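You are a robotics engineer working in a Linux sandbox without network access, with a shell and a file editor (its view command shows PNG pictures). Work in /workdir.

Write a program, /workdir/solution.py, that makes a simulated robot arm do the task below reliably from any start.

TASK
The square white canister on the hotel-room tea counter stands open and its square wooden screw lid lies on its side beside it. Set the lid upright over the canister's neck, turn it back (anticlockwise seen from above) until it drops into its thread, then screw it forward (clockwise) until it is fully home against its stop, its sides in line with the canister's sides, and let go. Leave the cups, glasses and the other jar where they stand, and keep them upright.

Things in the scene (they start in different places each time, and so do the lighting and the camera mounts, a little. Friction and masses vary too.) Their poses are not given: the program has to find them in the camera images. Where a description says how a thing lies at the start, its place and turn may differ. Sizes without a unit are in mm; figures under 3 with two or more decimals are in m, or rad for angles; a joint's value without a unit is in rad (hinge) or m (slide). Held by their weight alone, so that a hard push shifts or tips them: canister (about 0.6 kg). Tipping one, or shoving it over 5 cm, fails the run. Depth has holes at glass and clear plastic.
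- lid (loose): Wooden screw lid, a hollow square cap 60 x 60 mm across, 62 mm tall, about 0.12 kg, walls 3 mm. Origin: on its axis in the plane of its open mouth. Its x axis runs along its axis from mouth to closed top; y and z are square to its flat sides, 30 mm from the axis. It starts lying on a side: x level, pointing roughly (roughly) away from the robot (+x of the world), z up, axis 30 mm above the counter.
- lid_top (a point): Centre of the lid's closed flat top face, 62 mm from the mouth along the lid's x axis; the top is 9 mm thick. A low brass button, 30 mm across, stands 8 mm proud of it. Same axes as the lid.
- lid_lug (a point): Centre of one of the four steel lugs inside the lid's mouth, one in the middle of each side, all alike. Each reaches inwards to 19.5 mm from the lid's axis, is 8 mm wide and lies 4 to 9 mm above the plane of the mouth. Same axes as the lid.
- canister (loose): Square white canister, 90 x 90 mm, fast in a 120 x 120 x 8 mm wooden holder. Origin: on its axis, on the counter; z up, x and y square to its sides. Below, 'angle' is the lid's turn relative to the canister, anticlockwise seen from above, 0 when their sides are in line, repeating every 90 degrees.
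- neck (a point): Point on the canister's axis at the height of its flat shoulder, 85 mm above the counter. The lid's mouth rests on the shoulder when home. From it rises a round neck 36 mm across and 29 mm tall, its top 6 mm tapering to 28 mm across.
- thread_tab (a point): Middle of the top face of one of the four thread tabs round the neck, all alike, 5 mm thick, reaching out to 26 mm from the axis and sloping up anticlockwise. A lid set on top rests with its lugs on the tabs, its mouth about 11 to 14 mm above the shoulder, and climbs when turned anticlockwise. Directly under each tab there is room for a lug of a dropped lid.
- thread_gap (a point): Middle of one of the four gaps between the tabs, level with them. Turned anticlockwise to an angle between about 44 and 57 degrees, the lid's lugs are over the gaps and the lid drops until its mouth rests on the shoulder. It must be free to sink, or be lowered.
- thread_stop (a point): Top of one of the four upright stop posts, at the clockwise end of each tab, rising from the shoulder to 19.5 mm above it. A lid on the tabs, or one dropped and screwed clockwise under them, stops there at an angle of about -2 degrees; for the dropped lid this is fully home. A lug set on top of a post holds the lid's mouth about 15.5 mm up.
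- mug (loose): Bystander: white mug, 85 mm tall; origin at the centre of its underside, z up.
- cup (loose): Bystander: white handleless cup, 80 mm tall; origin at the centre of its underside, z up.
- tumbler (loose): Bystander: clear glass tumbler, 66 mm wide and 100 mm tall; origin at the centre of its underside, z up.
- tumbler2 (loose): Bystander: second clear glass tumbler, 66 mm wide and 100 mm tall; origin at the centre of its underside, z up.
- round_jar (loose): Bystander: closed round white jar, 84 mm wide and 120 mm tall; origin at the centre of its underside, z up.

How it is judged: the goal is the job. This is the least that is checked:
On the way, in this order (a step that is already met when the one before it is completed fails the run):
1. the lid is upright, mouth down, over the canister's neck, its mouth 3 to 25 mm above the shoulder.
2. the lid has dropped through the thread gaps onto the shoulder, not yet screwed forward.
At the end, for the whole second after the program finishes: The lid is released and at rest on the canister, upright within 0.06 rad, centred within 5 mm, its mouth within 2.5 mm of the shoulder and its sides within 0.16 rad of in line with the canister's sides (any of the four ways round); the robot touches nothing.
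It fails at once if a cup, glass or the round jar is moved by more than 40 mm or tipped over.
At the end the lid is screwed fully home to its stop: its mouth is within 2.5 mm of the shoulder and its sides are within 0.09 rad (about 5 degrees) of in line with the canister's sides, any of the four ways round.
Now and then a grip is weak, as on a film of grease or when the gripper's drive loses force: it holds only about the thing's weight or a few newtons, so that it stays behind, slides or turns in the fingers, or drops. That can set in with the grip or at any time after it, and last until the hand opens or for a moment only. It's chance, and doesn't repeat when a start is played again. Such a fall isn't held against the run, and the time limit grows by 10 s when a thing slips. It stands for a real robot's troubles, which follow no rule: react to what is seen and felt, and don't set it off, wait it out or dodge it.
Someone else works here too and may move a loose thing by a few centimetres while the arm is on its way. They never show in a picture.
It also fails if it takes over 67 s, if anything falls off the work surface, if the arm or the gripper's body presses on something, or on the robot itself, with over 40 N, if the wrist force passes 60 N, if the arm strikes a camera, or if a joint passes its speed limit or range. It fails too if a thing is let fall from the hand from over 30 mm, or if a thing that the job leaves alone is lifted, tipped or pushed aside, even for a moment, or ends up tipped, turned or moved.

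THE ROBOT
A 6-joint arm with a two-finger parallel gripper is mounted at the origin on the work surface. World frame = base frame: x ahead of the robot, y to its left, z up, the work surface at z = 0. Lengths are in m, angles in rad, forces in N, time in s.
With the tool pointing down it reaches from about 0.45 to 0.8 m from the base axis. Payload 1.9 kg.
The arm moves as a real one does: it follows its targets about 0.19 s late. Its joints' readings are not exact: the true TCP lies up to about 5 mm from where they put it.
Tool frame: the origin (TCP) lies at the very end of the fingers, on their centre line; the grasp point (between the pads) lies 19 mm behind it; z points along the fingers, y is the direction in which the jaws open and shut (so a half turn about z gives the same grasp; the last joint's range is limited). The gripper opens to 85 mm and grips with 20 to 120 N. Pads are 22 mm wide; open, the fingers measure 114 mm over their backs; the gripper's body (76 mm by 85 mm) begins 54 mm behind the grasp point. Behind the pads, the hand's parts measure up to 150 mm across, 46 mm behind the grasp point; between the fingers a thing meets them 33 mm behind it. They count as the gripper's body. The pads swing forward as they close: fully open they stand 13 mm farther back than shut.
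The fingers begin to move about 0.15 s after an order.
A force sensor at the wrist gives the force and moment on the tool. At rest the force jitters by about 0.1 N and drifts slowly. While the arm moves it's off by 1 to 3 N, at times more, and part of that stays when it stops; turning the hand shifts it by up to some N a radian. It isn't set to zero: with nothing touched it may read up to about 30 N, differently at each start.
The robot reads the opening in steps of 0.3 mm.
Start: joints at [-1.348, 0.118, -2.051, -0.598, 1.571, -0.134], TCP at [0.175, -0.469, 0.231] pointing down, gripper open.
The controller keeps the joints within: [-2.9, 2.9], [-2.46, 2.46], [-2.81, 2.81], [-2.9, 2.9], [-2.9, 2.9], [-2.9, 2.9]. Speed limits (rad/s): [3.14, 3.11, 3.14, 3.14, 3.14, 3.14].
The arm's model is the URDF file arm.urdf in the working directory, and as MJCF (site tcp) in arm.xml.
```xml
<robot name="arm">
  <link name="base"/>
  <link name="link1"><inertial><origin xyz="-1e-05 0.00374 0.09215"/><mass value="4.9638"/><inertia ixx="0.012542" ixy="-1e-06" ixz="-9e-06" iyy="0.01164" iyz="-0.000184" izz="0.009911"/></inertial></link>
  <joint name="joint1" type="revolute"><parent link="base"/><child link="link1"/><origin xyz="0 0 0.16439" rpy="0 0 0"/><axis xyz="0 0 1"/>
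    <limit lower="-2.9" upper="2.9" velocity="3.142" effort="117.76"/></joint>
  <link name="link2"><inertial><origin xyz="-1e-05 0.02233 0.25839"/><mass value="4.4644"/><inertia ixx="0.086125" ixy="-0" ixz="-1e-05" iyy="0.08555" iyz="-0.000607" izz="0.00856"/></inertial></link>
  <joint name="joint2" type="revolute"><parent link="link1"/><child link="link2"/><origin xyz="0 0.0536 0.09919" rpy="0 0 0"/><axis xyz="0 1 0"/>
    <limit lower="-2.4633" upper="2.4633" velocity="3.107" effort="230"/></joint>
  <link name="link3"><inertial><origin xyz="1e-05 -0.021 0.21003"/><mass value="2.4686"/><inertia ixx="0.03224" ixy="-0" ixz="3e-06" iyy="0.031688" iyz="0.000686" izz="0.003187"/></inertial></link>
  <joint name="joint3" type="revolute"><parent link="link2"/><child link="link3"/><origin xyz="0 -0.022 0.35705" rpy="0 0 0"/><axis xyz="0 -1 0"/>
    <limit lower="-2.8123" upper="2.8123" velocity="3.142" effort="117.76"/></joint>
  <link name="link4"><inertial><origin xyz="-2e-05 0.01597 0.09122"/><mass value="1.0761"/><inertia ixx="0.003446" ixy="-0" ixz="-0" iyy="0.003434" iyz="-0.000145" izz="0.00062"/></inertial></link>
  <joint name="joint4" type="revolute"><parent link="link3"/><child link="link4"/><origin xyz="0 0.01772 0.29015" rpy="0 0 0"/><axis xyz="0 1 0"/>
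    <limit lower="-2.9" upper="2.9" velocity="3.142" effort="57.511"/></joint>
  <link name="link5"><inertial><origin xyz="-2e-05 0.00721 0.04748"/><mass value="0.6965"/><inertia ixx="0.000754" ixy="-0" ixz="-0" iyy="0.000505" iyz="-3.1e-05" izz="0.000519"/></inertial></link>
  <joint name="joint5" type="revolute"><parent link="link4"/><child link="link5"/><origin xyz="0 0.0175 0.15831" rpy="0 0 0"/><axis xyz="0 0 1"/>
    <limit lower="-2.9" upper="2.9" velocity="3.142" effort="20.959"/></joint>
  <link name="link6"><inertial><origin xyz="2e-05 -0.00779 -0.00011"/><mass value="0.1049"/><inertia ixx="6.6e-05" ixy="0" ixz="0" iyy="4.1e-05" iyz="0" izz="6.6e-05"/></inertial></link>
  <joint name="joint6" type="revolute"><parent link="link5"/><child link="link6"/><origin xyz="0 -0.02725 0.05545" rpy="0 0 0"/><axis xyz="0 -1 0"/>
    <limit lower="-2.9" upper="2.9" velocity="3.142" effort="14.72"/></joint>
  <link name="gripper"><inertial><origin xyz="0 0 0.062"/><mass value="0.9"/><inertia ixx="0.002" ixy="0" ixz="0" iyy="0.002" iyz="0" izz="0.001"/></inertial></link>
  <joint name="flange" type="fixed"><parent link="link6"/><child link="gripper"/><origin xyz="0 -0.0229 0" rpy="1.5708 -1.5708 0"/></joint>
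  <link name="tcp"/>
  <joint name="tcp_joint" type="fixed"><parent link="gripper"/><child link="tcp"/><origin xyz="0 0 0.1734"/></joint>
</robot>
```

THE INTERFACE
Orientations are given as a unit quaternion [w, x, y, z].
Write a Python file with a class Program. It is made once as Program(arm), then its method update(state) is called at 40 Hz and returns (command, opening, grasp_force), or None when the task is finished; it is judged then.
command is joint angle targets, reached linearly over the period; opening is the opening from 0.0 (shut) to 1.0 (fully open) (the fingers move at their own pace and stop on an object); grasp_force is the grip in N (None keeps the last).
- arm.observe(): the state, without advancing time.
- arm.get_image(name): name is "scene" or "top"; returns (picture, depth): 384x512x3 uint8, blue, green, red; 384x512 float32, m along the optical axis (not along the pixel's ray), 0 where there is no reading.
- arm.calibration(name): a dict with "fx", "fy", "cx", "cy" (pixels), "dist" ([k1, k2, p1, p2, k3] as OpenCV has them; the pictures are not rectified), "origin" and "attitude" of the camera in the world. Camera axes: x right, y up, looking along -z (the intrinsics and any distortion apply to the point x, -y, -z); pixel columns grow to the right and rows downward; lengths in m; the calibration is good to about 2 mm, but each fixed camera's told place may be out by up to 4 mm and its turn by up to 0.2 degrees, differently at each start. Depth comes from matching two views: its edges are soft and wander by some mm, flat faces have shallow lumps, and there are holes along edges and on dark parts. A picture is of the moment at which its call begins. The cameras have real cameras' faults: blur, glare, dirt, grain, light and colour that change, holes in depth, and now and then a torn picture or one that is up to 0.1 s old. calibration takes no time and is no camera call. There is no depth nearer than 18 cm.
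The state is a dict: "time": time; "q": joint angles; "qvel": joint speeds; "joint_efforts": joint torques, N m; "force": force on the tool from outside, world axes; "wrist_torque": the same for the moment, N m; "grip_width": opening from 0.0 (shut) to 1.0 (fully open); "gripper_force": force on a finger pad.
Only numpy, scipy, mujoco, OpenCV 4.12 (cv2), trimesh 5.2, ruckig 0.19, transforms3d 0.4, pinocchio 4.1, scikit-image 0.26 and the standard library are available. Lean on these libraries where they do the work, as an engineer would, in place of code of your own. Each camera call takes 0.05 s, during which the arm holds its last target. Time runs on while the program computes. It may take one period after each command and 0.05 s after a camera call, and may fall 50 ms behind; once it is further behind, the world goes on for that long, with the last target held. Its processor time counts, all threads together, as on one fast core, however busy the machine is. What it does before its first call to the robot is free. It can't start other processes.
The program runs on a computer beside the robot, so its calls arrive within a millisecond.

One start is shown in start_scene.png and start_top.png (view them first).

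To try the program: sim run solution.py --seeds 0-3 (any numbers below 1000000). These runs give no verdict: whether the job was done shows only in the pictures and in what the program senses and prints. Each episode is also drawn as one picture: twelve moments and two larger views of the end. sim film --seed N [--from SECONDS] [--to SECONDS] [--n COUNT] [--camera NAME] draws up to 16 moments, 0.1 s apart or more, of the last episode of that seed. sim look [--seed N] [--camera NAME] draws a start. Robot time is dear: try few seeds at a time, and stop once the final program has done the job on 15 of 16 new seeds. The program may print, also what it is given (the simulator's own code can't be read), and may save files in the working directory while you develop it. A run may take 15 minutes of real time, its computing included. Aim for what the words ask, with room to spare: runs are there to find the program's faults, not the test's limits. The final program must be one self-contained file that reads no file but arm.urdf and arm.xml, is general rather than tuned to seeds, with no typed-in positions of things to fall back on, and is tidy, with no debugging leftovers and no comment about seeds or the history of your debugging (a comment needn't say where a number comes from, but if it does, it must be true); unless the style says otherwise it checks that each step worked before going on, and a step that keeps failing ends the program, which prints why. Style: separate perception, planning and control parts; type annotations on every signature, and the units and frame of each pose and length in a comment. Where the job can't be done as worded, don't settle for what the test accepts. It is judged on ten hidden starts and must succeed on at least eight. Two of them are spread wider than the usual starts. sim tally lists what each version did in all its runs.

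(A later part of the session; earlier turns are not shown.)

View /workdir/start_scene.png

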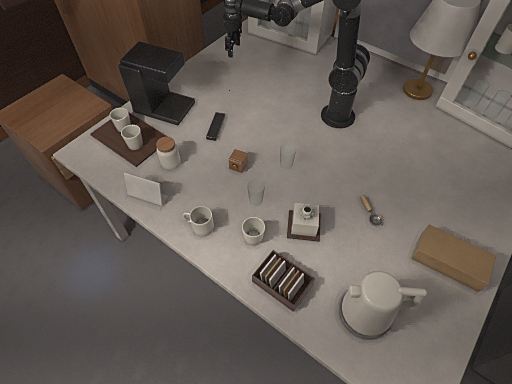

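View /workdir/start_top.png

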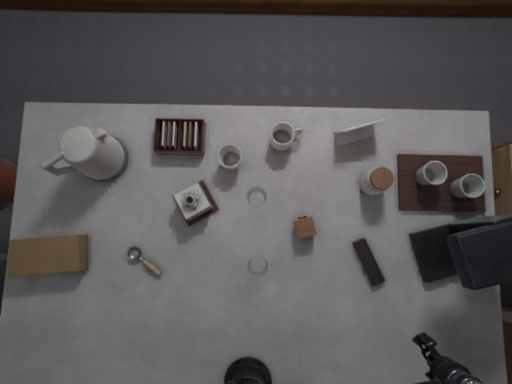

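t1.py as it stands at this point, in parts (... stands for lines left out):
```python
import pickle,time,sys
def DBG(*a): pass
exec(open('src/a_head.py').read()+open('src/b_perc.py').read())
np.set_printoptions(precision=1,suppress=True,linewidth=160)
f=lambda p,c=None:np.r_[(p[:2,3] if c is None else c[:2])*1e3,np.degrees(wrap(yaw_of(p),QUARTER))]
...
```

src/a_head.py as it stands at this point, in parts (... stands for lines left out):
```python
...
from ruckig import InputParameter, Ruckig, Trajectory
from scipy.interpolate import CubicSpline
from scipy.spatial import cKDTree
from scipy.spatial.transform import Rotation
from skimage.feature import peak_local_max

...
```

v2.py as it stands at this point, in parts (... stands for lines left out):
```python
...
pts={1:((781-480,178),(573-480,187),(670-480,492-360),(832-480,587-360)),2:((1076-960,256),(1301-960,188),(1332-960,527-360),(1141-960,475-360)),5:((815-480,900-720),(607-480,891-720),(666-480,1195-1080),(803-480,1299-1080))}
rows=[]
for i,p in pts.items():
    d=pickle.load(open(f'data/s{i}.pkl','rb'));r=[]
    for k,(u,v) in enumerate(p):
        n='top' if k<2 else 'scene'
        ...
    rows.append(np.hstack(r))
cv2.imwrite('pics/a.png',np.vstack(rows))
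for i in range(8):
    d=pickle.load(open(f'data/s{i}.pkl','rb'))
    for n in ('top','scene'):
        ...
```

```bash
cd /workdir; python3 - <<'E'
s=open('src/b_perc.py').read()
s=s.replace('''                 grey: float, cover: Sequence[Array] = ()) -> None:
        """Works within radius of centre and ignores what the cover solids hide (world, m).

        grey weighs brightness against hue; a low weight keeps shadows out of the fit.
        """''','''                 cover: Optional[Array] = None) -> None:
        """Works within radius of centre, but not behind the cover points' hull (world, m)."""''')
s=s.replace('''        channels = np.array([[grey, grey, grey], [-0.7, 0, 0.7], [-0.4, 0.8, -0.4]], np.float32)
        self.picture = view.colour[window] @ channels.T
        hidden = (view.hidden | self.camera.silhouette(cover))[window].astype(np.uint8)
        self.usable = np.tile(cv2.dilate(hidden, np.ones((3, 3)))[1:-1, 1:-1].ravel() == 0, 2)
''','''        self.picture = view.colour[window] @ self.CHANNELS.T
        hidden = view.hidden.astype(np.uint8)
        if cover is not None:
            outline = cv2.convexHull(np.round(self.camera.project(cover)).astype(np.int32))
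            cv2.fillConvexPoly(hidden, outline, 1)
        hidden = cv2.dilate(hidden[window], np.ones((3, 3)))
        self.usable = np.tile(hidden[1:-1, 1:-1].ravel() == 0, 2)
''')
s=s.replace('''    OUTLIER = 0.03                              # contrast per pixel
''','''    OUTLIER = 0.03                              # contrast per pixel
    # Brightness and two hues; brightness is played down because shadows change it.
    CHANNELS = np.array([[0.12, 0.12, 0.12], [-0.7, 0, 0.7], [-0.4, 0.8, -0.4]], np.float32)
''')
a=s.index('    def silhouette');b=s.index('class View')
s=s[:a]+'''    def silhouette(self, spheres: Array) -> Array:
        """Mask of the pixels covered by spheres (rows of world x, y, z and radius, m)."""
        mask = np.zeros(self.rays.shape[:2], np.uint8)
        radii = spheres[:, 3] * self.focal[0] / ((spheres[:, :3] - self.origin) @ self.axes[:, 2])
        for (column, row), radius in zip(self.project(spheres[:, :3]), radii):
            cv2.circle(mask, (round(column), round(row)), round(radius) + 1, 1, -1)
        return mask > 0

    def sample(self, picture: Array, points: Array) -> Array:
        """The picture's values where world points (m) appear."""
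        pixels = np.clip(np.round(self.project(points)).astype(int), 0, [511, 383])
        return picture[pixels[..., 1], pixels[..., 0]]


'''+s[b:]
s=s.replace('''shots: list[tuple[Array, Array]],
                 arm_solids: list[Array]) -> None:''','''shots: list[tuple[Array, Array]], arm: Array) -> None:
        """arm holds the spheres that cover the robot (world, m)."""''').replace("camera.silhouette(arm_solids)         #","camera.silhouette(arm)                #")
s=s[:s.index('def fit_canister')]+'''def fit_canister(view: View, guess: Pose, lid: Optional[Pose]) -> Fit:
    """The canister as one camera sees it, leaving out whatever the lid hides."""
    cover = None if lid is None else apply(lid, LID_POINTS)
    fitter = ShapeFitter(view, canister_shape, guess[:3, 3] + [0, 0, 0.045], 0.1, cover)
    return fitter.refine(fitter.refine(guess, 1.6, 7).pose)


def spot_lid(views: list[View], z: float, allowed: Array) -> tuple[float, Pose]:
    """Score and rough pose of a wooden block of the lid's size that stands at height z (m)."""
    evidence = pooled([v.wood_evidence(z + LID_HEIGHT / 2) for v in views])
    score, pose = best_square(evidence, LID_WIDTH + CELL, allowed)
    DBG('lid score', z, score)
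    return score, moved(pose, (0, 0, z))


def fit_lid_block(view: View, guess: Pose) -> tuple[ShapeFitter, Fit]:
    """An upright lid fitted whatever its yaw; being nearly a cube, it suits a lying one too."""
    fitter = ShapeFitter(view, lid_shape, lid_centre(guess), 0.06)
    placed = fitter.refine(guess, 1.6, 3).pose
    tries = [fitter.refine(moved(placed, (0, 0, 0), k * QUARTER / 3), 0.9, 4) for k in (-1, 0, 1)]
    return fitter, fitter.refine(min(tries, key=lambda fit: fit.cost).pose)


def resting_lids(x: float, y: float, yaw: float) -> list[Pose]:
    """The lid's poses on a square of counter (world, m, rad): upright, mouth up, four sides."""
    poses = [shift(x, y) @ turn("z", yaw),
             shift(x, y, LID_HEIGHT + BUTTON_HEIGHT) @ turn("z", yaw) @ turn("y", np.pi)]
    return poses + [shift(x, y, LID_WIDTH / 2) @ turn("z", yaw + k * QUARTER)
                    @ turn("y", QUARTER) @ shift(z=-LID_HEIGHT / 2) for k in range(4)]


def merged(fits: Sequence[Fit], name: str) -> Pose:
    """Mean pose of the trustworthy fits among those of the cameras."""
    DBG(name, [(round(f.quality, 2), (f.pose[:3, 3] * 1e3).round(1).tolist(), round(np.degrees(yaw_of(f.pose)), 1)) for f in fits])
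    best = max(fits, key=lambda fit: fit.quality)
    if best.quality < GOOD_FIT:
        raise StepFailed(f"the {name} cannot be made out")
    good = [fit.pose for fit in fits if fit.quality > max(GOOD_FIT, best.quality - 0.25)
            and np.linalg.norm(fit.pose[:3, 3] - best.pose[:3, 3]) < 0.02
            and abs(wrap(yaw_of(fit.pose) - yaw_of(best.pose), QUARTER)) < 0.1]
    return moved(best.pose, np.mean([p[:3, 3] for p in good], axis=0) - best.pose[:3, 3],
                 np.mean([wrap(yaw_of(p) - yaw_of(best.pose), QUARTER) for p in good]))


def lid_on_counter(views: list[View], guess: Pose, expected: Optional[Pose]) -> list[Fit]:
    """Each camera's fit of the lid, lying the way that explains the pictures best.

    Where the pictures leave that open, the expected pose decides.
    """
    blocks = [fit_lid_block(view, guess) for view in views]
    yaw = yaw_of(max((fit for _, fit in blocks), key=lambda fit: fit.quality).pose)
    ways = zip(*([fitter.refine(pose, rounds=2) for pose in resting_lids(*fit.pose[:2, 3], yaw)]
                 for fitter, fit in blocks))

    def cost(fits: Sequence[Fit]) -> float:
        as_expected = (expected is not None and fits[0].pose[:3, 2] @ expected[:3, 2] > 0.75
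                       and np.linalg.norm(lid_centre(expected) - lid_centre(guess)) < 0.07)
        DBG('way', [round(fit.cost) for fit in fits], as_expected, level=2)
        return sum(fit.cost for fit, (_, block) in zip(fits, blocks)
                   if block.quality > GOOD_FIT / 2) - 12.0 * as_expected

    return list(min(ways, key=cost))


def lid_on_canister(views: list[View], guess: Pose, canisters: list[Fit], canister: Pose) -> Pose:
    """Pose of a lid on the neck; its height comes from its parallax against the canister."""
    fits = [fit_lid_block(view, guess)[1] for view in views]
    yaw = yaw_of(merged(fits, "lid"))
    rows, offsets = [0.3 * np.eye(3)[:2]], [np.zeros(2)]    # it is likely to be centred
    for view, fit, base in zip(views, fits, canisters):
        if min(fit.quality, base.quality) > GOOD_FIT:
            ray = lid_centre(fit.pose) - view.camera.origin
            rows.append(np.column_stack([np.eye(2), -ray[:2] / ray[2]]))
            offsets.append(fit.pose[:2, 3] - base.pose[:2, 3])
    x, y, rise = np.linalg.lstsq(np.vstack(rows), np.concatenate(offsets), rcond=None)[0]
    return shift(canister[0, 3] + x, canister[1, 3] + y, guess[2, 3] + rise) @ turn("z", yaw)


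'''+s[s.index('def find_glasses'):]+'''def standing_points(view: View, arm: Array) -> Array:
    """Points (world, m) on whatever stands on the counter, about one per cm."""
    height = cv2.medianBlur(np.where(view.holes, 0, view.height), 5)
    near_arm = cv2.dilate(view.hidden.astype(np.uint8), np.ones((11, 11))) > 0
    points = view.points[(height > 0.012) & (np.abs(view.height - height) < 0.02)
                         & ~view.holes & ~near_arm]
    points = thinned(points[(points[:, 0] > 0) & (np.hypot(*points[:, :2].T) < 1.0)])
    gaps = cdist(points, arm[:, :3]) - arm[:, 3]
    return points[gaps.min(axis=1) > 0.04]


def thinned(points: Array) -> Array:
    """The highest of the points (world, m) in each square cm of counter."""
    points = points[np.argsort(-points[:, 2])]
    cells = np.round(points[:, :2] / 0.01).astype(int) @ [1000, 1]
    return points[np.unique(cells, return_index=True)[1]]


def outside(points: Array, centre: Array, yaw: float, width: float) -> Array:
    """The points that are not over a square of counter (world, m, rad)."""
    local = (points[:, :2] - centre[:2]) @ turn("z", yaw)[:2, :2]
    return points[np.abs(local).max(axis=1) > width / 2]


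@dataclass
class Scene:
    """What is known of the counter; all in the world frame, m."""
    lid: Pose
    canister: Pose
    glasses: Array      # x, y of each tumbler
    clutter: Array      # points on top of everything else


class Perception:
    """Keeps the scene up to date from the two cameras; the arm must be still for a look."""

    def __init__(self, arm: Any) -> None:
        self.arm = arm
        self.cameras = {"top": Camera(arm.calibration("top"), 0.9),
                        "scene": Camera(arm.calibration("scene"), 0.3)}
        self.scene: Optional[Scene] = None

    def look(self, robot: Array) -> list[View]:
        """The top and the scene view; robot holds the spheres that cover it (world, m)."""
        shots = [[self.arm.get_image(name) for name in self.cameras] for _ in range(3)]
        DBG_SHOTS(self, shots, robot)
        return [View(camera, list(own), robot)
                for camera, own in zip(self.cameras.values(), zip(*shots))]

    def survey(self, robot: Array) -> Scene:
        """Finds everything while the hand is empty."""
        views, last = self.look(robot), self.scene
        rough = spot_canister(views, last and last.canister)
        from_canister = np.linalg.norm(GRID - rough[:2, 3], axis=-1)
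        score, guess = spot_lid(views, SHOULDER_Z + 0.006, from_canister < 0.04)
        on_canister = score > 0.45
        if not on_canister:
            score, guess = spot_lid(views, 0.0, np.linalg.norm(GRID, axis=-1) < 0.83)
            if score < 0.35:
                raise StepFailed("the lid is not to be seen")
        canisters = [fit_canister(view, rough, guess) for view in views]
        canister = merged(canisters, "canister")
        if on_canister:
            lid = lid_on_canister(views, guess, canisters, canister)
        else:
            lid = merged(lid_on_counter(views, guess, last and last.lid), "lid")
        self.scene = Scene(lid, canister, *self.bystanders(views, robot, lid, canister))
        if last is None:
            self.register(canisters, canister)
        return self.scene

    def survey_holding(self, robot: Array, lid: Pose) -> Scene:
        """Finds everything while the lid is held upright, near the given pose.

        The hand hides the lid from above. Lid and canister are both taken from the scene
        camera alone, so that its calibration error drops out of their relative position.
        """
        views = self.look(robot)
        fitter = ShapeFitter(views[1], lid_shape, lid_centre(lid), 0.07)
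        away = lid[:3, 3] - views[1].camera.origin
        tries = [fitter.refine(moved(lid, step * away * [1, 1, 0]), 1.6, 6)
                 for step in (-0.008, 0.0, 0.008, 0.016)]
        lid = merged([fitter.refine(min(tries, key=lambda fit: fit.cost).pose)], "held lid")
        rough = spot_canister(views, self.scene.canister)
        canister = merged([max((fit_canister(views[1], guess, lid)
                                for guess in (rough, self.scene.canister)),
                               key=lambda fit: fit.quality)], "canister")
        self.scene = Scene(lid, canister, *self.bystanders(views, robot, lid, canister))
        return self.scene

    def register(self, fits: list[Fit], agreed: Pose) -> None:
        """Shifts the cameras sideways until they agree, so that either will do on its own."""
        for camera, fit in zip(self.cameras.values(), fits):
            error = agreed[:3, 3] - fit.pose[:3, 3]
            if fit.quality > GOOD_FIT and np.linalg.norm(error) < 0.02:
                camera.origin += error
                camera.grid_pixels.clear()

    def bystanders(self, views: list[View], robot: Array, lid: Pose,
                   canister: Pose) -> tuple[Array, Array]:
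        """The glasses and the clutter; what the arm now hides is remembered from before."""
        top, side = views
        glasses, clutter = find_glasses(views), standing_points(top, robot)
        if self.scene is not None:
            unseen = cv2.dilate(top.hidden.astype(np.uint8), np.ones((31, 31))) > 0
            extra = standing_points(side, robot)
            extra = np.vstack([self.scene.clutter, extra[np.abs(extra[:, 2] - 0.1) < 0.03]])
            clutter = thinned(np.vstack([clutter, extra[top.camera.sample(unseen, extra)]]))
            for glass in self.scene.glasses:
                wall = ring(GLASS_RADIUS, 8, GLASS_HEIGHT / 2) + [*glass, 0]
                if (np.all(np.linalg.norm(glasses - glass, axis=1) > 2 * GLASS_RADIUS)
                        and any(v.camera.sample(v.hidden, wall).any() for v in views)):
                    glasses = np.vstack([glasses, glass])
        clutter = outside(clutter, lid_centre(lid), yaw_of(lid), LID_WIDTH + 0.04)
        clutter = outside(clutter, canister[:3, 3], yaw_of(canister), HOLDER_WIDTH + 0.03)
        return glasses, clutter


'''
s=s.replace('''CELL = 0.004  ''','''GOOD_FIT = 0.45                             # least quality of a fit that is trusted
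CELL = 0.004  ''')
s=s.replace('''CANISTER_FACES = (''','''LID_POINTS = np.unique(np.vstack([f[0] for f in LID_BOX + LID_BUTTON]), axis=0)
CANISTER_FACES = (''')
open('src/b_perc.py','w').write(s)
s=open('src/a_head.py').read()
s=s.replace("from scipy.spatial.transform","from scipy.spatial.distance import cdist\nfrom scipy.spatial.transform").replace("Iterable, ","")
open('src/a_head.py','w').write(s)
E
cat > src/c_plan.py <<'E'
# --------------------------------------------------------------------------------------
# Planning
# --------------------------------------------------------------------------------------

FULL_OPENING = 0.085        # of the jaws, m
GRASP_DEPTH = 0.046         # furthest that the lid reaches into the hand, behind the TCP, m
TOP_GRASP = shift(z=0.032) @ turn("y", np.pi)       # tool in the frame of the upright lid
TRAVEL_Z = 0.18             # least height of the TCP on the way, m
AMPLE_ROOM = 0.025          # clearance beyond which more is of no use, m
LEAST_ROOM = 0.002          # clearance below which a pose is refused, m


def hand_spheres(gap: float) -> Array:
    """Spheres (tool frame x, y, z and radius, m) that cover the hand with its jaws gap apart."""
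    y = gap / 2
    finger = [(x, y + 0.007, z, 0.008) for x in (-0.005, 0.005)
              for z in (-0.012, -0.023, -0.034, -0.045)]
    finger += [(x, y + 0.016, -0.056, 0.009) for x in (-0.007, 0.007)]
    finger += [(x, y + 0.024, -0.066, 0.009) for x in (-0.012, 0.0, 0.012)]
    finger += [(0, y + 0.008, -0.082, 0.021), (0, 0.05, -0.097, 0.021), (0, 0.05, -0.112, 0.021)]
    body = [(0, 0, z, 0.045) for z in (-0.108, -0.125, -0.145, -0.165)]
    return np.vstack([finger, np.array(finger) * [1, -1, 1, 1], body])


class Kinematics:
    """The arm's geometry, on MuJoCo's model of it."""

    def __init__(self) -> None:
        self.model = mujoco.MjModel.from_xml_path("arm.xml")
        self.data = mujoco.MjData(self.model)
        self.limits = self.model.jnt_range[:, 1] - 0.12     # symmetric, rad

    def forward(self, q: Array) -> Pose:
        """Tool pose at joint angles q."""
        self.data.qpos[:] = q
        mujoco.mj_kinematics(self.model, self.data)
        pose = shift(*self.data.site_xpos[0])
        pose[:3, :3] = self.data.site_xmat[0].reshape(3, 3)
        return pose

    def inverse(self, tool: Pose, near: Optional[Array] = None) -> Optional[Array]:
        """Joint angles for a tool pose, near the given ones or else elbow up; None if none."""
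        heading = np.arctan2(tool[1, 3], tool[0, 3])
        q = (np.array([heading, 0.3, -1.9, -0.6, QUARTER, wrap(heading - yaw_of(tool) + QUARTER)])
             if near is None else near.copy())
        jacobian = np.zeros((6, 6))
        for _ in range(20):
            pose = self.forward(q)
            error = np.concatenate([tool[:3, 3] - pose[:3, 3],
                                    cv2.Rodrigues(tool[:3, :3] @ pose[:3, :3].T)[0].ravel()])
            if np.abs(error).max() < 2e-5:
                if near is None:
                    q[5] = wrap(q[5])
                regular = q[2] < -0.35 and 0.2 < q[4] < np.pi - 0.2
                return q if regular and np.all(np.abs(q) < self.limits) else None
            mujoco.mj_comPos(self.model, self.data)
            mujoco.mj_jacSite(self.model, self.data, jacobian[:3], jacobian[3:], 0)
            step = np.linalg.solve(jacobian.T @ jacobian + 1e-6 * np.eye(6), jacobian.T @ error)
            q += step * min(1.0, 0.5 / np.abs(step).max())
        return None

    def spheres(self, q: Array, gap: float) -> Array:
        """Spheres (world x, y, z and radius, m) that cover the arm and the hand."""
        tool = self.forward(q)
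        hand = hand_spheres(gap)
        hand[:, :3] = apply(tool, hand[:, :3])
        joints = self.data.xpos
        radii = (0.07, 0.07, 0.075, 0.06, 0.05, 0.045, 0.04)
        links = [np.column_stack([np.linspace(a, b, count), np.full(count, radius)])
                 for a, b, radius, count in zip(joints, joints[1:], radii, (4, 3, 9, 9, 6, 3, 2))]
        return np.vstack([hand] + links)


@dataclass
class Transfer:
    """A pick of the lid and where to put it down; tool poses, with their joint angles."""
    pick: Pose
    pick_q: Array
    place: Pose
    place_q: Array


def shortage(room: float) -> float:
    """Cost of having only so much clearance (m): 0 when it is ample, 1 when there is none."""
    return max(0.0, 1 - room / AMPLE_ROOM) ** 2


class Planner:
    """Chooses grasps, places and routes that keep clear of the things in one scene."""

    def __init__(self, kinematics: Kinematics, scene: Scene) -> None:
        self.kinematics, self.scene = kinematics, scene
        clutter = scene.clutter.copy()
        rims = (clutter[:, 2] > 0.04) & (clutter[:, 2] < 0.085)     # thin rims read too low
        clutter[rims, 2] = 0.085
        others = np.vstack([clutter] + [ring(GLASS_RADIUS, 32, GLASS_HEIGHT) + [*glass, 0]
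                                        for glass in scene.glasses])
        outlines = [square(HOLDER_WIDTH, HOLDER_HEIGHT), square(CANISTER_WIDTH, SHOULDER_Z),
                    square(0.04, NECK_TOP_Z)]
        canister = np.vstack([np.linspace(o[i - 1], o[i], 12) for o in outlines for i in range(4)])
        tops = np.vstack([others, apply(scene.canister, canister)])
        self.solids = cKDTree(np.vstack([tops[tops[:, 2] > drop] - [0, 0, drop]
                                         for drop in np.arange(0, 0.1, 0.015)]))
        self.footprints = cKDTree(tops[:, :2])
        self.bystanders = cKDTree(others[others[:, 2] > 0.06, :2])

    def room(self, q: Array, gap: float = FULL_OPENING) -> float:
        """Least distance (m) from the robot to the counter and to all on it but the lid."""
        spheres = self.kinematics.spheres(q, gap)
        distance = self.solids.query(spheres[:, :3], distance_upper_bound=0.11)[0]
        floor = spheres[:, 2] + np.where(spheres[:, 3] < 0.01, AMPLE_ROOM - 0.008, 0)
        return float(np.min(np.minimum(distance, floor) - spheres[:, 3]))

    def descent(self, tool: Pose, near: Optional[Array] = None) -> tuple[Optional[Array], float]:
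        """Joint angles at a tool pose, and the least room (m) on the way straight down to it."""
        q = above = self.kinematics.inverse(tool, near)
        room = np.inf
        for rise in (0.0, 0.02, 0.05, 0.1, max(0.1, TRAVEL_Z - tool[2, 3])):
            if above is not None:
                above = self.kinematics.inverse(moved(tool, (0, 0, rise)), above)
            if above is None or room < LEAST_ROOM:
                return None, -np.inf
            room = min(room, self.room(above))
        return q, room

    def free_spots(self, near: Array) -> list[tuple[float, Array]]:
        """Costs and centres (world x, y, m) of a few open patches of counter in easy reach."""
        spots = GRID[::5, ::5].reshape(-1, 2)
        spots = spots[(np.abs(np.linalg.norm(spots, axis=1) - 0.55) < 0.09) & (spots[:, 0] > 0.3)]
        free = self.footprints.query(spots)[0]
        spots, free = spots[free > 0.06], free[free > 0.06]
        costs = (2 * np.linalg.norm(spots - near[:2], axis=1) + 20 * np.maximum(0, 0.09 - free)
                 + 10 * np.maximum(0, 0.14 - self.bystanders.query(spots)[0]))
        chosen: list[tuple[float, Array]] = []
        while len(spots) and len(chosen) < 8:
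            best = costs.argmin()
            chosen.append((costs[best], spots[best]))
            apart = np.linalg.norm(spots - spots[best], axis=1) > 0.065
            spots, costs = spots[apart], costs[apart]
        return chosen

    def placing(self, lid: Pose, in_hand: Pose, q: Array) -> tuple[float, Pose, Array]:
        """Cost, tool pose and joint angles of the best way to put the lid on the counter.

        lid gives the side that goes down and the place to stay near; in_hand is the lid in the
        tool frame; q is where the arm comes from. The cost is infinite if there is no way.
        """
        best = (np.inf, np.eye(4), q)
        centre, bottom = lid_centre(lid), apply(lid, LID_POINTS)[:, 2].min()
        tool = shift(-centre[0], -centre[1], -bottom) @ lid @ np.linalg.inv(in_hand)
        for spot_cost, spot in self.free_spots(centre):
            if spot_cost > best[0]:
                break
            # The wrist leans most easily sideways, that is with the jaws in line with the base.
            sideways = np.arctan2(spot[1], spot[0]) - QUARTER - yaw_of(tool)
            for side, skew in product((0, np.pi), (0, -0.35, 0.35)):
                place = shift(*spot) @ turn("z", sideways + side + skew) @ tool
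                place_q, room = self.descent(place)
                if place_q is not None:
                    cost = spot_cost + 8 * shortage(room / 1.5) + 0.3 * np.abs(place_q - q).max()
                    best = min(best, (cost, place, place_q), key=lambda option: option[0])
        return best

    def leaning_grasp(self, heading: float, lean: float) -> Pose:
        """Tool pose that grips the lid's sides, the hand leaning towards a heading (rad)."""
        lid = self.scene.lid
        middle = lid_centre(lid) + 0.005 * lid[:3, 2]       # the closed end is the heavier
        tool = shift(*middle) @ turn("z", heading) @ turn("y", np.pi + lean)
        deepest = -apply(np.linalg.inv(tool) @ lid, LID_POINTS)[:, 2].min()
        return tool @ shift(z=GRASP_DEPTH - deepest)

    def transfer(self, tip: bool) -> Transfer:
        """Moves the lid to open counter, tipping it towards upright if asked and there is room."""
        lid = self.scene.lid
        lying = abs(lid[2, 2]) < 0.5
        headings = ([np.arctan2(lid[1, 2], lid[0, 2])] if lying
                    else [yaw_of(lid) + k * QUARTER for k in range(4)])
        options = []
        for heading, degrees, flip in product(headings, (40, 50, 30, 20, 0, -20, -40), (0, np.pi)):
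            pick = self.leaning_grasp(heading, np.radians(degrees)) @ turn("z", flip)
            q, room = self.descent(pick)
            if q is None:
                continue
            cost = 10 * shortage(room) + 0.1 * abs(q[5])
            options.append((cost + 3 + abs(degrees) / 50, pick, q, lid))
            if tip and degrees >= 20:
                about = shift(*lid_centre(lid)) @ turn("z", heading)
                tipped = about @ turn("y", -QUARTER) @ np.linalg.inv(about) @ lid
                options.append((cost + abs(degrees - 40) / 50, pick, q, tipped))
        best_cost, best = np.inf, None
        for rank, (cost, pick, q, goal) in enumerate(sorted(options, key=lambda o: o[0])):
            if cost > best_cost or (rank >= 2 and cost > best_cost - 1.5):
                break
            extra, place, place_q = self.placing(goal, np.linalg.inv(pick) @ lid, q)
            if cost + extra < best_cost:
                best_cost, best = cost + extra, Transfer(pick, q, place, place_q)
        if best is None:
            raise StepFailed("there is no room to pick the lid up and put it down")
        DBG('transfer', best_cost, 'lean', np.degrees(np.arccos(-best.pick[2, 2])), np.degrees(np.arccos(-best.place[2, 2])), 'room', self.descent(best.pick)[1], self.descent(best.place)[1], best.place[:3, 3], best.pick_q, best.place_q)
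        return best

    def top_grasp(self, lid: Pose, turns: Sequence[float],
                  cost: Callable[[Pose, Array], float]) -> Optional[tuple[Pose, Array]]:
        """Tool pose and joint angles of the cheapest of the four grasps of an upright lid.

        The hand must also have room when turned from there by each of the turns (rad).
        """
        options = []
        for k in range(4):
            tool = lid @ turn("z", k * QUARTER) @ TOP_GRASP
            q, room = self.descent(tool)
            if q is not None:
                room = min([room] + [self.descent(moved(tool, (0, 0, 0), t), q)[1] for t in turns])
            if room >= LEAST_ROOM:
                options.append((10 * shortage(room) + cost(tool, q), tool, q))
        return min(options, key=lambda option: option[0])[1:] if options else None

    def lookout(self, tool: Pose, q: Array, eyes: Sequence[Array]) -> Pose:
        """The lowest pose above a grasp that leaves the lid in sight of an eye (world, m)."""
        corners = apply(self.scene.lid, np.vstack([square(LID_WIDTH, z) for z in (0, LID_HEIGHT)]))
        options = []
        for rise in np.arange(0.07, 0.18, 0.02):
            above = moved(tool, (0, 0, rise))
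            q = self.kinematics.inverse(above, q)
            if q is None:
                break
            spheres = self.kinematics.spheres(q, FULL_OPENING)
            for eye in eyes:
                rays = (corners - eye) / np.linalg.norm(corners - eye, axis=1, keepdims=True)
                miss = np.linalg.norm(np.cross(rays[:, None], spheres[:, :3] - eye), axis=-1)
                in_sight = np.mean((miss - spheres[:, 3]).min(axis=1) > 0.008)
                options.append((min(in_sight, 0.85) - rise, above))
        return max(options, key=lambda option: option[0])[1]

    def route(self, start: Array, goal: Array, loaded: bool) -> Array:
        """Joint path between two raised poses; a load is kept from passing over bystanders."""
        heights = [self.kinematics.forward(q)[2, 3] for q in (start, goal)]
        best_cost, best = np.inf, None
        for lift, swing in product((0, 0.06, 0.15), (0, -0.04, 0.04, -0.08, 0.08, 0.12)):
            cost = 4 * lift + 2 * abs(swing)
            if cost >= best_cost:
                continue
            path, room, over = [start], np.inf, np.inf
            for share in np.linspace(0, 1, 17)[1:-1]:
                q = start + share * (goal - start)
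                tool, bulge = self.kinematics.forward(q), np.sin(np.pi * share)
                tool[:2, 3] *= 1 + bulge * swing / np.linalg.norm(tool[:2, 3])
                tool[2, 3] = np.interp(share, (0, 1), heights) + bulge * lift
                q = self.kinematics.inverse(tool, q)
                if q is None:
                    room = -np.inf
                    break
                path.append(q)
                room = min(room, self.room(q))
                if loaded:
                    room = min(room, self.solids.query(tool[:3, 3])[0] - 0.045)
                    over = min(over, self.bystanders.query(tool[:2, 3])[0])
            cost += 10 * shortage(room) + 12 * max(0.0, 0.07 - over)
            if room >= LEAST_ROOM and cost < best_cost:
                best_cost, best = cost, np.array(path + [goal])
                DBG('route', lift, swing, room, over, level=2)
        if best is None:
            raise StepFailed("there is no clear route for the arm")
        return best


def straight_path(kinematics: Kinematics, q: Array, goal: Pose) -> Array:
    """Joint path that takes the tool in a straight line from q to a pose."""
    start, path = kinematics.forward(q), [q]
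    attitudes = Slerp([0, 1], Rotation.from_matrix([start[:3, :3], goal[:3, :3]]))
    for share in np.linspace(0, 1, 7)[1:]:
        tool = moved(start, share * (goal[:3, 3] - start[:3, 3]))
        tool[:3, :3] = attitudes(share).as_matrix()
        path.append(kinematics.inverse(tool, path[-1]))
        if path[-1] is None:
            raise StepFailed("a pose is out of reach")
    return np.array(path)


def timed(kinematics: Kinematics, path: Array, speed: float) -> Array:
    """Joint targets, one per period, along a path from rest to rest; speed is the TCP's, m/s."""
    points = np.array([kinematics.forward(q)[:3, 3] for q in path])
    length = max(np.linalg.norm(np.diff(points, axis=0), axis=1).sum(), 1e-4)
    sweep = max(np.abs(np.diff(path, axis=0)).max() * (len(path) - 1), 1e-4)
    profile, trajectory = InputParameter(1), Trajectory(1)
    profile.current_position, profile.target_position = [0.0], [1.0]
    profile.max_velocity = [min(speed / length, 1.6 / sweep)]
    profile.max_acceleration = [min(1.2 / length, 4.0 / sweep)]
    profile.max_jerk = [min(8.0 / length, 25.0 / sweep)]
    Ruckig(1).calculate(profile, trajectory)
    times = np.arange(PERIOD, trajectory.duration + PERIOD, PERIOD)
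    shares = [trajectory.at_time(min(t, trajectory.duration))[0][0] for t in times]
    return CubicSpline(np.linspace(0, 1, len(path)), path)(shares)


def blended(first: Array, second: Array) -> Array:
    """Two runs of joint targets joined, the second setting off while the first comes to rest."""
    count = min(10, len(first), len(second))
    return np.vstack([first[:-count], first[-count:] + second[:count] - first[-1], second[count:]])


E
cat > src/d_ctrl.py <<'E'
# --------------------------------------------------------------------------------------
# Control
# --------------------------------------------------------------------------------------

GRIP_FORCE = 40.0                   # N
SETTLE_TIME = 0.4                   # for the arm to catch up with its target, s
# Angles of the lid relative to the canister, anticlockwise from above, rad.
SEAT_ANGLE = np.radians(22.0)       # lugs over the middle of the tabs
GAP_ANGLE = np.radians(50.5)        # lugs over the middle of the gaps
STOP_ANGLE = np.radians(-2.0)       # lugs against the posts
# Heights of the lid's mouth above the shoulder, m.
ON_TABS, ON_NECK_TOP = 0.0125, 0.025


class Motion:
    """Moves the arm and the hand, and feels through the wrist."""

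    def __init__(self, arm: Any, kinematics: Kinematics) -> None:
        self.kinematics = kinematics
        self.state: dict[str, Any] = arm.observe()
        self.q = np.array(self.state["q"])      # latest joint targets, rad
        self.opening = 1.0
        self.readings: deque[Array] = deque(maxlen=6)
        self.zero = np.zeros(6)

    def sense(self, state: dict[str, Any]) -> None:
        """Takes in the state of a new period."""
        self.state = state
        self.readings.append(np.concatenate([state["force"], state["wrist_torque"]]))

    @property
    def target(self) -> Pose:
        """Where the tool has been told to be."""
        return self.kinematics.forward(self.q)

    @property
    def tool(self) -> Pose:
        """Where the joints say that the tool is."""
        return self.kinematics.forward(self.state["q"])

    @property
    def gap(self) -> float:
        """Distance between the pads, m."""
        return self.state["grip_width"] * FULL_OPENING

    @property
    def wrench(self) -> Array:
        """Force (N) and moment (N m) on the tool since the last tare, world axes."""
        return (self.readings[-1] + self.readings[-2]) / 2 - self.zero

    def tare(self) -> None:
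        """Counts the present load on the wrist as none."""
        self.zero = np.mean(self.readings, axis=0)

    def spheres(self) -> Array:
        """Spheres (world, m) that cover the robot as it stands."""
        return self.kinematics.spheres(self.state["q"], self.gap)

    def wait(self, duration: float) -> Steps:
        """Holds the targets for a time, s."""
        for _ in range(round(duration / PERIOD)):
            yield self.q, self.opening, GRIP_FORCE

    def servo(self, tool: Pose) -> Steps:
        """One period towards a nearby tool pose."""
        q = self.kinematics.inverse(tool, self.q)
        if q is None:
            raise StepFailed("a pose is out of reach")
        self.q = q
        yield from self.wait(PERIOD)

    def follow(self, targets: Array, limit: float = np.inf) -> Steps:
        """Plays joint targets; backs out and fails if the force passes the limit (N)."""
        for self.q in targets:
            yield from self.wait(PERIOD)
            if limit < np.inf and np.linalg.norm(self.wrench[:3]) > limit:
                back = straight_path(self.kinematics, self.q, moved(self.tool, (0, 0, 0.005)))
                yield from self.follow(back[2::2])
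                raise StepFailed("the hand met something on its way down")

    def line(self, goal: Pose, speed: float = 0.25, limit: float = np.inf) -> Steps:
        """Moves the tool straight to a pose at a speed (m/s), with a force limit (N)."""
        path = straight_path(self.kinematics, self.q, goal)
        yield from self.follow(timed(self.kinematics, path, speed), limit)

    def travel(self, planner: Planner, goal: Pose, near: Array, loaded: bool) -> Steps:
        """Goes up, across and down to a tool pose whose joint angles are near the given ones."""
        kinematics = self.kinematics
        start, end = (moved(p, (0, 0, max(0.0, TRAVEL_Z - p[2, 3]))) for p in (self.target, goal))
        up = straight_path(kinematics, self.q, start)
        down = straight_path(kinematics, straight_path(kinematics, near, end)[-1], goal)
        across = planner.route(up[-1], down[0], loaded)
        targets = blended(timed(kinematics, up, 0.3), timed(kinematics, across, 0.5))
        yield from self.follow(blended(targets, timed(kinematics, down, 0.3)))
        yield from self.wait(SETTLE_TIME)

    def touch_down(self, lowest: float, speed: float, give: bool = False) -> Steps:
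        """Lowers the tool (m/s) until something carries it; False if nothing has by TCP height
        lowest (m). With give, the tool yields to sideways forces on the way."""
        tool, patience = self.target, round(SETTLE_TIME / PERIOD)
        while self.wrench[2] < 4.0:
            patience -= tool[2, 3] <= lowest
            if patience < 0:
                return False
            tool[2, 3] = max(lowest, tool[2, 3] - speed * PERIOD)
            if give:
                tool[:2, 3] += self.giving()
            yield from self.servo(tool)
        tool[2, 3] = self.tool[2, 3]
        yield from self.servo(tool)
        yield from self.wait(0.25)
        return True

    def giving(self) -> Array:
        """One period's sideways step (world x, y, m) that eases a sideways force."""
        force = self.wrench[:2]
        size = max(np.linalg.norm(force), 1e-6)
        return force / size * np.clip(0.001 * (size - 2.0), 0, 0.004) * PERIOD

    def set_jaws(self, opening: float) -> Steps:
        """Orders an opening (0..1) and waits until the fingers have come to rest."""
        self.opening = opening
        yield from self.wait(0.3)
        for _ in range(15):
            before = self.gap
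            yield from self.wait(0.1)
            if abs(self.gap - before) < 0.0005:
                break


class Job:
    """The task, as a loop of looking and doing the next thing that is needed."""

    def __init__(self, arm: Any) -> None:
        self.kinematics = Kinematics()
        self.perception = Perception(arm)
        self.motion = Motion(arm, self.kinematics)
        self.start_q = self.motion.q.copy()
        self.bias = np.zeros(3)                 # from the cameras' world to the arm's, m
        self.sure_axis = np.zeros(3)            # world direction in which the bias is known
        self.in_hand: Optional[Pose] = None     # the lid in the tool frame, while it hangs there
        self.put_down: Optional[Pose] = None    # the tool, as it last let go on the counter
        self.felt_stop = False

    def run(self) -> Steps:
        """Works until the lid is seen to be home, or until too many steps have failed."""
        failures = 0
        yield from self.motion.wait(2 * PERIOD)
        for _ in range(12):
            try:
                yield from self.clear_hand()
                scene = yield from self.find_things()
                if self.is_home(scene):
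                    print("The lid is screwed home.")
                    return
                yield from self.advance(scene)
            except StepFailed as failure:
                failures += 1
                print(f"{self.motion.state['time']:.1f} s: {failure}")
                if failures == 6:
                    break
        print("Giving up: the steps keep failing and the lid is not home.")

    @property
    def planner(self) -> Planner:
        """A planner for the scene as last seen."""
        return Planner(self.kinematics, self.perception.scene)

    def find_things(self) -> Steps:
        """Surveys the counter, from the start pose if the arm is in the way here."""
        last, put_down, self.put_down = self.perception.scene, self.put_down, None
        try:
            scene = self.perception.survey(self.motion.spheres())
        except StepFailed as failure:
            if last is None:
                raise
            print(f"{self.motion.state['time']:.1f} s: {failure}; moving the arm aside")
            yield from self.motion.travel(self.planner, self.kinematics.forward(self.start_q),
                                          self.start_q, loaded=False)
            scene = self.perception.survey(self.motion.spheres())
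        if put_down is not None:
            # The jaws left the lid centred between them, which shows the bias across them.
            error = lid_centre(last.lid) - lid_centre(scene.lid)
            DBG('put error', error * 1e3)
            if np.linalg.norm(error) < 0.02 and abs(error @ put_down[:3, 1]) < 0.011:
                self.sure_axis = put_down[:3, 1] * [1, 1, 0]
                self.bias += self.sure_axis * ((error - self.bias) @ self.sure_axis)
        return scene

    def is_home(self, scene: Scene) -> bool:
        """Whether the stop was felt and the lid is seen down on the shoulder and in line."""
        off_centre, height, angle = seating(scene)
        DBG('seating', off_centre * 1e3, height * 1e3, np.degrees(angle))
        return (self.felt_stop and off_centre < 0.005 and abs(height) < 0.005
                and abs(angle - STOP_ANGLE) < np.radians(4.0))

    def advance(self, scene: Scene) -> Steps:
        """Does what the lid's present state calls for."""
        off_centre, height, angle = seating(scene)
        upright = scene.lid[2, 2] > 0.5
        self.felt_stop = False
        if off_centre < 0.005 and height < 0.018:
            yield from self.pick_from_above([STOP_ANGLE - 0.1 - angle, GAP_ANGLE + 0.1 - angle])
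            yield from self.motion.wait(0.1)
            self.in_hand = None
            yield from self.screw(seating(self.perception.scene)[2], dropped=height < 0.006)
        elif upright and height < 0 and self.planner.top_grasp(scene.lid, [], self.grasp_cost):
            yield from self.pick_from_above([])
            yield from self.seat()
            yield from self.screw(SEAT_ANGLE, dropped=False)
        else:
            yield from self.transfer(tip=not upright)

    def clear_hand(self) -> Steps:
        """Lets go of the lid, first putting it down if it hangs in the hand, and draws back."""
        motion = self.motion
        if self.in_hand is not None and self.holding():
            cost, place, q = self.planner.placing(self.level(motion.target @ self.in_hand),
                                                  self.in_hand, motion.q)
            if cost == np.inf:
                raise StepFailed("there is no room to put the lid down")
            yield from self.lay(place, q)
        self.in_hand = None
        if motion.opening < 1:
            yield from motion.set_jaws(1.0)
        if motion.gap < LID_WIDTH + 0.012:
            yield from motion.wait(0.5)
            raise StepFailed("the hand has not opened")
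        tool = motion.target
        if tool[2, 3] < TRAVEL_Z - 0.001:
            yield from motion.line(moved(tool, (0, 0, max(0.09, TRAVEL_Z - tool[2, 3]))), 0.3)
            yield from motion.wait(SETTLE_TIME)

    @staticmethod
    def level(lid: Pose) -> Pose:
        """The nearest pose in which one of the lid's faces is level."""
        axis = lid[:3, np.abs(lid[2, :3]).argmax()]
        pose = lid.copy()
        pose[:3, :3] = (Rotation.align_vectors([0, 0, np.sign(axis[2])], axis)[0].as_matrix()
                        @ lid[:3, :3])
        return pose

    def holding(self) -> bool:
        """Whether the jaws stand as far apart as the lid is wide."""
        return abs(self.motion.gap - LID_WIDTH) < 0.005

    def check_grip(self) -> None:
        """Fails if the lid is not between the jaws."""
        if not self.holding():
            raise StepFailed(f"the lid is not in the hand (jaws {self.motion.gap * 1e3:.0f} mm apart)")

    def approach(self, tool: Pose, q: Array) -> Steps:
        """Stops above a grasp and looks again; True if the grasp is still good."""
        planner = self.planner
        eyes = [camera.origin for camera in self.perception.cameras.values()]
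        above = planner.lookout(moved(tool, self.bias), q, eyes)
        yield from self.motion.travel(planner, above, q, loaded=False)
        before, now = planner.scene.lid, self.perception.survey(self.motion.spheres()).lid
        DBG('approach', above[2, 3], (lid_centre(now) - lid_centre(before)) * 1e3, self.planner.descent(tool, q)[1], planner.descent(tool, q)[1])
        return (np.linalg.norm(lid_centre(now) - lid_centre(before)) < 0.006
                and now[:3, 2] @ before[:3, 2] > 0.9
                and abs(wrap(yaw_of(now) - yaw_of(before), QUARTER)) < 0.1
                and self.planner.descent(tool, q)[1] > min(0.01, planner.descent(tool, q)[1] - 0.005))

    def grasp(self, tool: Pose, lid: Pose) -> Steps:
        """Goes down to a grasp of the lid (both as the cameras have them) and shuts the jaws."""
        motion = self.motion
        DBG_MARK('grasp')
        yield from motion.wait(0.15)
        motion.tare()
        yield from motion.line(moved(tool, self.bias), 0.1, limit=8.0)
        yield from motion.wait(0.15)
        DBG_MARK('close')
        yield from motion.set_jaws(0.0)
        self.check_grip()
        self.in_hand = np.linalg.inv(tool) @ lid

    def transfer(self, tip: bool) -> Steps:
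        """Moves the lid to open counter, tipping it on the way if asked."""
        for _ in range(3):
            lid, plan = self.perception.scene.lid, self.planner.transfer(tip)
            if (yield from self.approach(plan.pick, plan.pick_q)):
                yield from self.grasp(plan.pick, lid)
                yield from self.lay(plan.place, plan.place_q)
                return
        raise StepFailed("things keep moving")

    def lay(self, place: Pose, q: Array) -> Steps:
        """Carries the lid to a tool pose at which it rests on the counter."""
        motion = self.motion
        DBG_MARK('carry')
        yield from motion.travel(self.planner, moved(place, (0, 0, 0.03)), q, loaded=True)
        self.check_grip()
        motion.tare()
        DBG_MARK('lay')
        touched = yield from motion.touch_down(place[2, 3] - 0.01, 0.02)
        DBG('laid', touched, (motion.tool[2, 3] - place[2, 3]) * 1e3)
        self.perception.scene.lid = place @ self.in_hand
        self.in_hand, self.put_down = None, place
        if not touched:
            raise StepFailed("the counter was not felt under the lid")

    def grasp_cost(self, tool: Pose, q: Array) -> float:
        """Prefers little wrist travel, and jaws that shut along the less sure direction."""
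        return 0.3 * abs(q[5] - self.motion.q[5]) + 1.5 * abs(tool[:3, 1] @ self.sure_axis)

    def pick_from_above(self, turns: Sequence[float]) -> Steps:
        """Grips the upright lid along its axis, leaving room for the given turns (rad)."""
        for _ in range(3):
            lid = self.perception.scene.lid
            plan = self.planner.top_grasp(lid, turns, self.grasp_cost) if lid[2, 2] > 0.5 else None
            if plan is None:
                raise StepFailed("the lid cannot be gripped from above")
            if (yield from self.approach(*plan)):
                yield from self.grasp(plan[0], lid)
                return
        raise StepFailed("things keep moving")

    def seat(self) -> Steps:
        """Carries the lid over the neck, lines it up by eye and lowers it onto the tabs."""
        motion, planner = self.motion, self.planner
        over = planner.scene.canister @ shift(z=SHOULDER_Z) @ turn("z", SEAT_ANGLE)
        plan = planner.top_grasp(over, [-0.6, 0.75], lambda _, q: 0.3 * abs(q[5] - motion.q[5]))
        if plan is None:
            raise StepFailed("there is no room for the hand over the canister")
        hover = moved(plan[0], (0, 0, TRAVEL_Z - plan[0][2, 3]))
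        DBG_MARK('carry2')
        yield from motion.travel(planner, hover, plan[1], loaded=True)
        for _ in range(3):
            yield from self.line_up()
            down = SHOULDER_Z + self.in_hand[2, 3]      # TCP height, mouth on the shoulder
            DBG_MARK('lower')
            yield from motion.touch_down(down + ON_NECK_TOP + 0.003, 0.025, linger=False) or ()
            touched = yield from motion.touch_down(down + ON_TABS - 0.006, 0.008, give=True)
            self.check_grip()
            height = motion.tool[2, 3] - down
            DBG('seated', touched, height * 1e3, motion.wrench)
            if height < ON_TABS + 0.005:
                self.in_hand = None
                if not touched:
                    raise StepFailed("the tabs were not felt under the lid")
                return
            # Contact above the top of the neck means that the lid has slid down in the fingers.
            self.in_hand = shift(z=max(0.0, height - ON_NECK_TOP)) @ self.in_hand
            yield from motion.line(moved(motion.target, (0, 0, TRAVEL_Z - motion.target[2, 3])))
            yield from motion.wait(SETTLE_TIME)
        raise StepFailed("the lid does not go down over the neck")

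    def line_up(self) -> Steps:
        """Brings the held lid onto the canister's axis, at the angle at which it is set on."""
        motion = self.motion
        for _ in range(4):
            self.check_grip()
            lid = motion.tool @ self.in_hand
            scene = self.perception.survey_holding(motion.spheres(), moved(lid, -self.bias))
            self.bias = (lid[:3, 3] - scene.lid[:3, 3]) * [1, 1, 0]
            offset = (scene.canister[:3, 3] - scene.lid[:3, 3]) * [1, 1, 0]
            yaw = wrap(yaw_of(scene.canister) + SEAT_ANGLE - yaw_of(motion.tool), QUARTER)
            DBG('line up', offset * 1e3, np.degrees(yaw), 'bias', self.bias * 1e3, 'yaw err', np.degrees(wrap(yaw_of(scene.lid) - yaw_of(lid), QUARTER)))
            yield from motion.line(moved(motion.target, offset, yaw))
            yield from motion.wait(SETTLE_TIME)
            if np.linalg.norm(offset) < 0.015:
                motion.tare()
                return
        raise StepFailed("the lid cannot be lined up with the neck")

    def twist(self, angle: float, goal: float, speed: float, limit: float) -> Steps:
        """Turns the lid from angle towards goal (rad, rad/s), pressing it down lightly.

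        Returns the angle reached, and whether a moment over the limit (N m) ended the turn.
        """
        motion = self.motion
        tool, sign = motion.target, np.sign(goal - angle)
        zero_yaw, level = yaw_of(tool) - angle, tool[2, 3]
        count = int(abs(goal - angle) / (speed * PERIOD)) + 1
        for step in [(goal - angle) / count] * count + [0.0] * 8:
            if -sign * motion.wrench[5] > limit:
                yield from motion.servo(moved(tool, (0, 0, 0), yaw_of(motion.tool) - yaw_of(tool)))
                return wrap(yaw_of(motion.target) - zero_yaw), True
            climb = np.clip(0.0008 * (motion.wrench[2] - 3.0), -0.003, 0.006) * PERIOD
            tool = moved(tool, (*motion.giving(), climb), step)
            tool[2, 3] = np.clip(tool[2, 3], level - 0.002, level + 0.005)
            yield from motion.servo(tool)
        return goal, False

    def screw(self, angle: float, dropped: bool) -> Steps:
        """Turns the lid, gripped on the neck at an angle (rad), back until it drops, then home."""
        motion = self.motion
        if not dropped:
            on_tabs = motion.tool[2, 3]
            for goal in GAP_ANGLE + np.radians([0.0, 5.0, -5.0]):
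                DBG_MARK('back')
                angle, _ = yield from self.twist(angle, goal, 0.4, 0.4)
                DBG_MARK('drop')
                yield from motion.touch_down(on_tabs - 0.019, 0.008, give=True)
                DBG('drop', np.degrees(angle), (on_tabs - motion.tool[2, 3]) * 1e3, motion.wrench)
                if on_tabs - motion.tool[2, 3] > 0.009:
                    break
            else:
                raise StepFailed("the lid did not drop into its thread")
        DBG_MARK('fwd')
        stopped = False
        if angle > STOP_ANGLE + 0.12:
            angle, stopped = yield from self.twist(angle, STOP_ANGLE + 0.12, 0.5, 0.3)
        if not stopped:
            DBG_MARK('home')
            angle, stopped = yield from self.twist(angle, STOP_ANGLE - 0.09, 0.12, 0.15)
        DBG('stop', stopped, np.degrees(angle), motion.wrench)
        DBG_MARK('end')
        yield from motion.wait(0.2)
        if not stopped or angle > STOP_ANGLE + 0.07:
            raise StepFailed("the lid jammed short of its stop" if stopped else "no stop was felt")
        self.felt_stop = True


def seating(scene: Scene) -> tuple[float, float, float]:
    """The lid's distance from the canister's axis, its height above the shoulder (m), and its
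    angle (rad), taken in the quarter turn that holds the thread."""
    offset = scene.lid[:3, 3] - scene.canister[:3, 3]
    middle = (STOP_ANGLE + GAP_ANGLE) / 2 + 0.1
    angle = middle + wrap(yaw_of(scene.lid) - yaw_of(scene.canister) - middle, QUARTER)
    return float(np.linalg.norm(offset[:2])), offset[2] - SHOULDER_Z, angle


class Program:
    """The interface to the robot."""

    def __init__(self, arm: Any) -> None:
        self.job = Job(arm)
        self.steps = self.job.run()

    def update(self, state: dict[str, Any]) -> Optional[Command]:
        """The next command, or None once the job is over."""
        self.job.motion.sense(state)
        return next(self.steps, None)
E
python3 - <<'E'
s=open('/workdir/src/d_ctrl.py').read()
s=s.replace('''            yield from motion.touch_down(down + ON_NECK_TOP + 0.003, 0.025, linger=False) or ()
            touched = yield from motion.touch_down(down + ON_TABS - 0.006, 0.008, give=True)
''','''            touched = yield from motion.touch_down(down + ON_NECK_TOP, down + ON_TABS - 0.006)
''')
s=s.replace('''    def touch_down(self, lowest: float, speed: float, give: bool = False) -> Steps:
        """Lowers the tool (m/s) until something carries it; False if nothing has by TCP height
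        lowest (m). With give, the tool yields to sideways forces on the way."""''','''    def touch_down(self, slow: float, lowest: float) -> Steps:
        """Lowers the tool, yielding sideways, until something carries it; False if nothing does.

        It creeps from the TCP height slow on, and goes no further than lowest (world, m).
        """''')
s=s.replace('''            tool[2, 3] = max(lowest, tool[2, 3] - speed * PERIOD)
            if give:
                tool[:2, 3] += self.giving()
''','''            speed = 0.025 if tool[2, 3] > slow else 0.008
            tool[2, 3] = max(lowest, tool[2, 3] - speed * PERIOD)
            tool[:2, 3] += self.giving()
''')
s=s.replace("touch_down(place[2, 3] - 0.01, 0.02)","touch_down(place[2, 3] + 0.005, place[2, 3] - 0.012)").replace("touch_down(on_tabs - 0.019, 0.008, give=True)","touch_down(np.inf, on_tabs - 0.019)")
open('/workdir/src/d_ctrl.py','w').write(s)
E
cat > src/z_dbg.py <<'E'

import pickle, time as _time
np.set_printoptions(precision=3, suppress=True, linewidth=170, legacy='1.25')
_L = dict(log=[], marks=[], shots=[], t=0.0, txt=[])
def DBG(*a, level=1):
    line = '%5.1f ' % _L['t'] + ' '.join('%.3f' % x if isinstance(x, float) else str(x) for x in a)
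    _L['txt'].append(line)
    if a[0] in ('transfer','approach','laid','put error','line up','seated','drop','stop','inject') or (a[0]=='seating' and a[1]<60): print(line)
def DBG_MARK(n): _L['marks'].append((_L['t'], n))
def DBG_SHOTS(p, shots, robot):
    import copy
    _L['shots'].append((_L['t'], shots, robot, [c.origin.copy() for c in p.cameras.values()], p.scene and copy.deepcopy(p.scene.__dict__)))
_P = Program
class Program(_P):
    def __init__(s, arm):
        _L.update(log=[], marks=[], shots=[], t=0.0, txt=[])
        super().__init__(arm); _L['cal'] = {n: arm.calibration(n) for n in ('top', 'scene')}; s.saved = False
    def save(s):
        k = '%05d' % (abs(_L['cal']['top']['origin'][:2].sum()) * 1e5)
        pickle.dump(_L, open('data/r%s.pkl' % k, 'wb')); print('log', k)
    def update(s, st):
        _L['t'] = st['time']
        try: c = super().update(st)
        except Exception: s.save(); raise
        if c is None or (st['time'] > 66 and not s.saved): s.save(); s.saved = True
        if c is not None: _L['log'].append(np.r_[st['time'], st['q'], c[0], st['force'], st['wrist_torque'], st['grip_width'], st['gripper_force'], s.job.motion.zero])
        return c
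E
cat > build.sh <<'E'
cd /workdir; cat src/[a-d]_*.py src/z_dbg.py > dev.py; cat src/[a-d]_*.py | grep -v '^ *DBG' > solution.py
E
sh build.sh; cat > t2.py <<'E'
import dev,pickle,time,numpy as np
from dev import *
K=Kinematics()
q=np.array([-1.348, 0.118, -2.051, -0.598, 1.571, -0.134]);T=K.forward(q);print(T,yaw_of(T),wrap(q[0]-yaw_of(T)+QUARTER),K.inverse(T))
class A:
    def __init__(s,i): s.d=pickle.load(open(f'data/s{i}.pkl','rb'));s.k=0
    def calibration(s,n): return s.d[n]['cal']
    def get_image(s,n): s.k+=1;return s.d[n]['im'][s.k//2%5]
for i in range(8):
    P=Perception(A(i));t=time.process_time();sc=P.survey(K.spheres(q,.085));t1=time.process_time()
    pl=Planner(K,sc);t2=time.process_time();tr=pl.transfer(True);t3=time.process_time()
    print(i,len(sc.clutter),t1-t,t2-t1,t3-t2,lid_centre(sc.lid),pl.lookout(tr.pick,tr.pick_q,[c.origin for c in P.cameras.values()])[2,3])
E
python3 t2.py
```

```text
[[ 0.349 -0.937  0.     0.175]
 [-0.937 -0.349  0.    -0.468]
 [-0.    -0.    -1.     0.231]
 [ 0.     0.     0.     1.   ]] 1.9275889390008114 -1.7047926122059147 [-1.348  0.118 -2.051 -0.598  1.571 -0.134]
Traceback (most recent call last):
  File "/workdir/t2.py", line 11, in <module>
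    pl=Planner(K,sc);t2=time.process_time();tr=pl.transfer(True);t3=time.process_time()
                                               ~~~~~~~~~~~^^^^^^
  File "/workdir/dev.py", line 778, in transfer
    raise StepFailed("there is no room to pick the lid up and put it down")
dev.StepFailed: there is no room to pick the lid up and put it down
```

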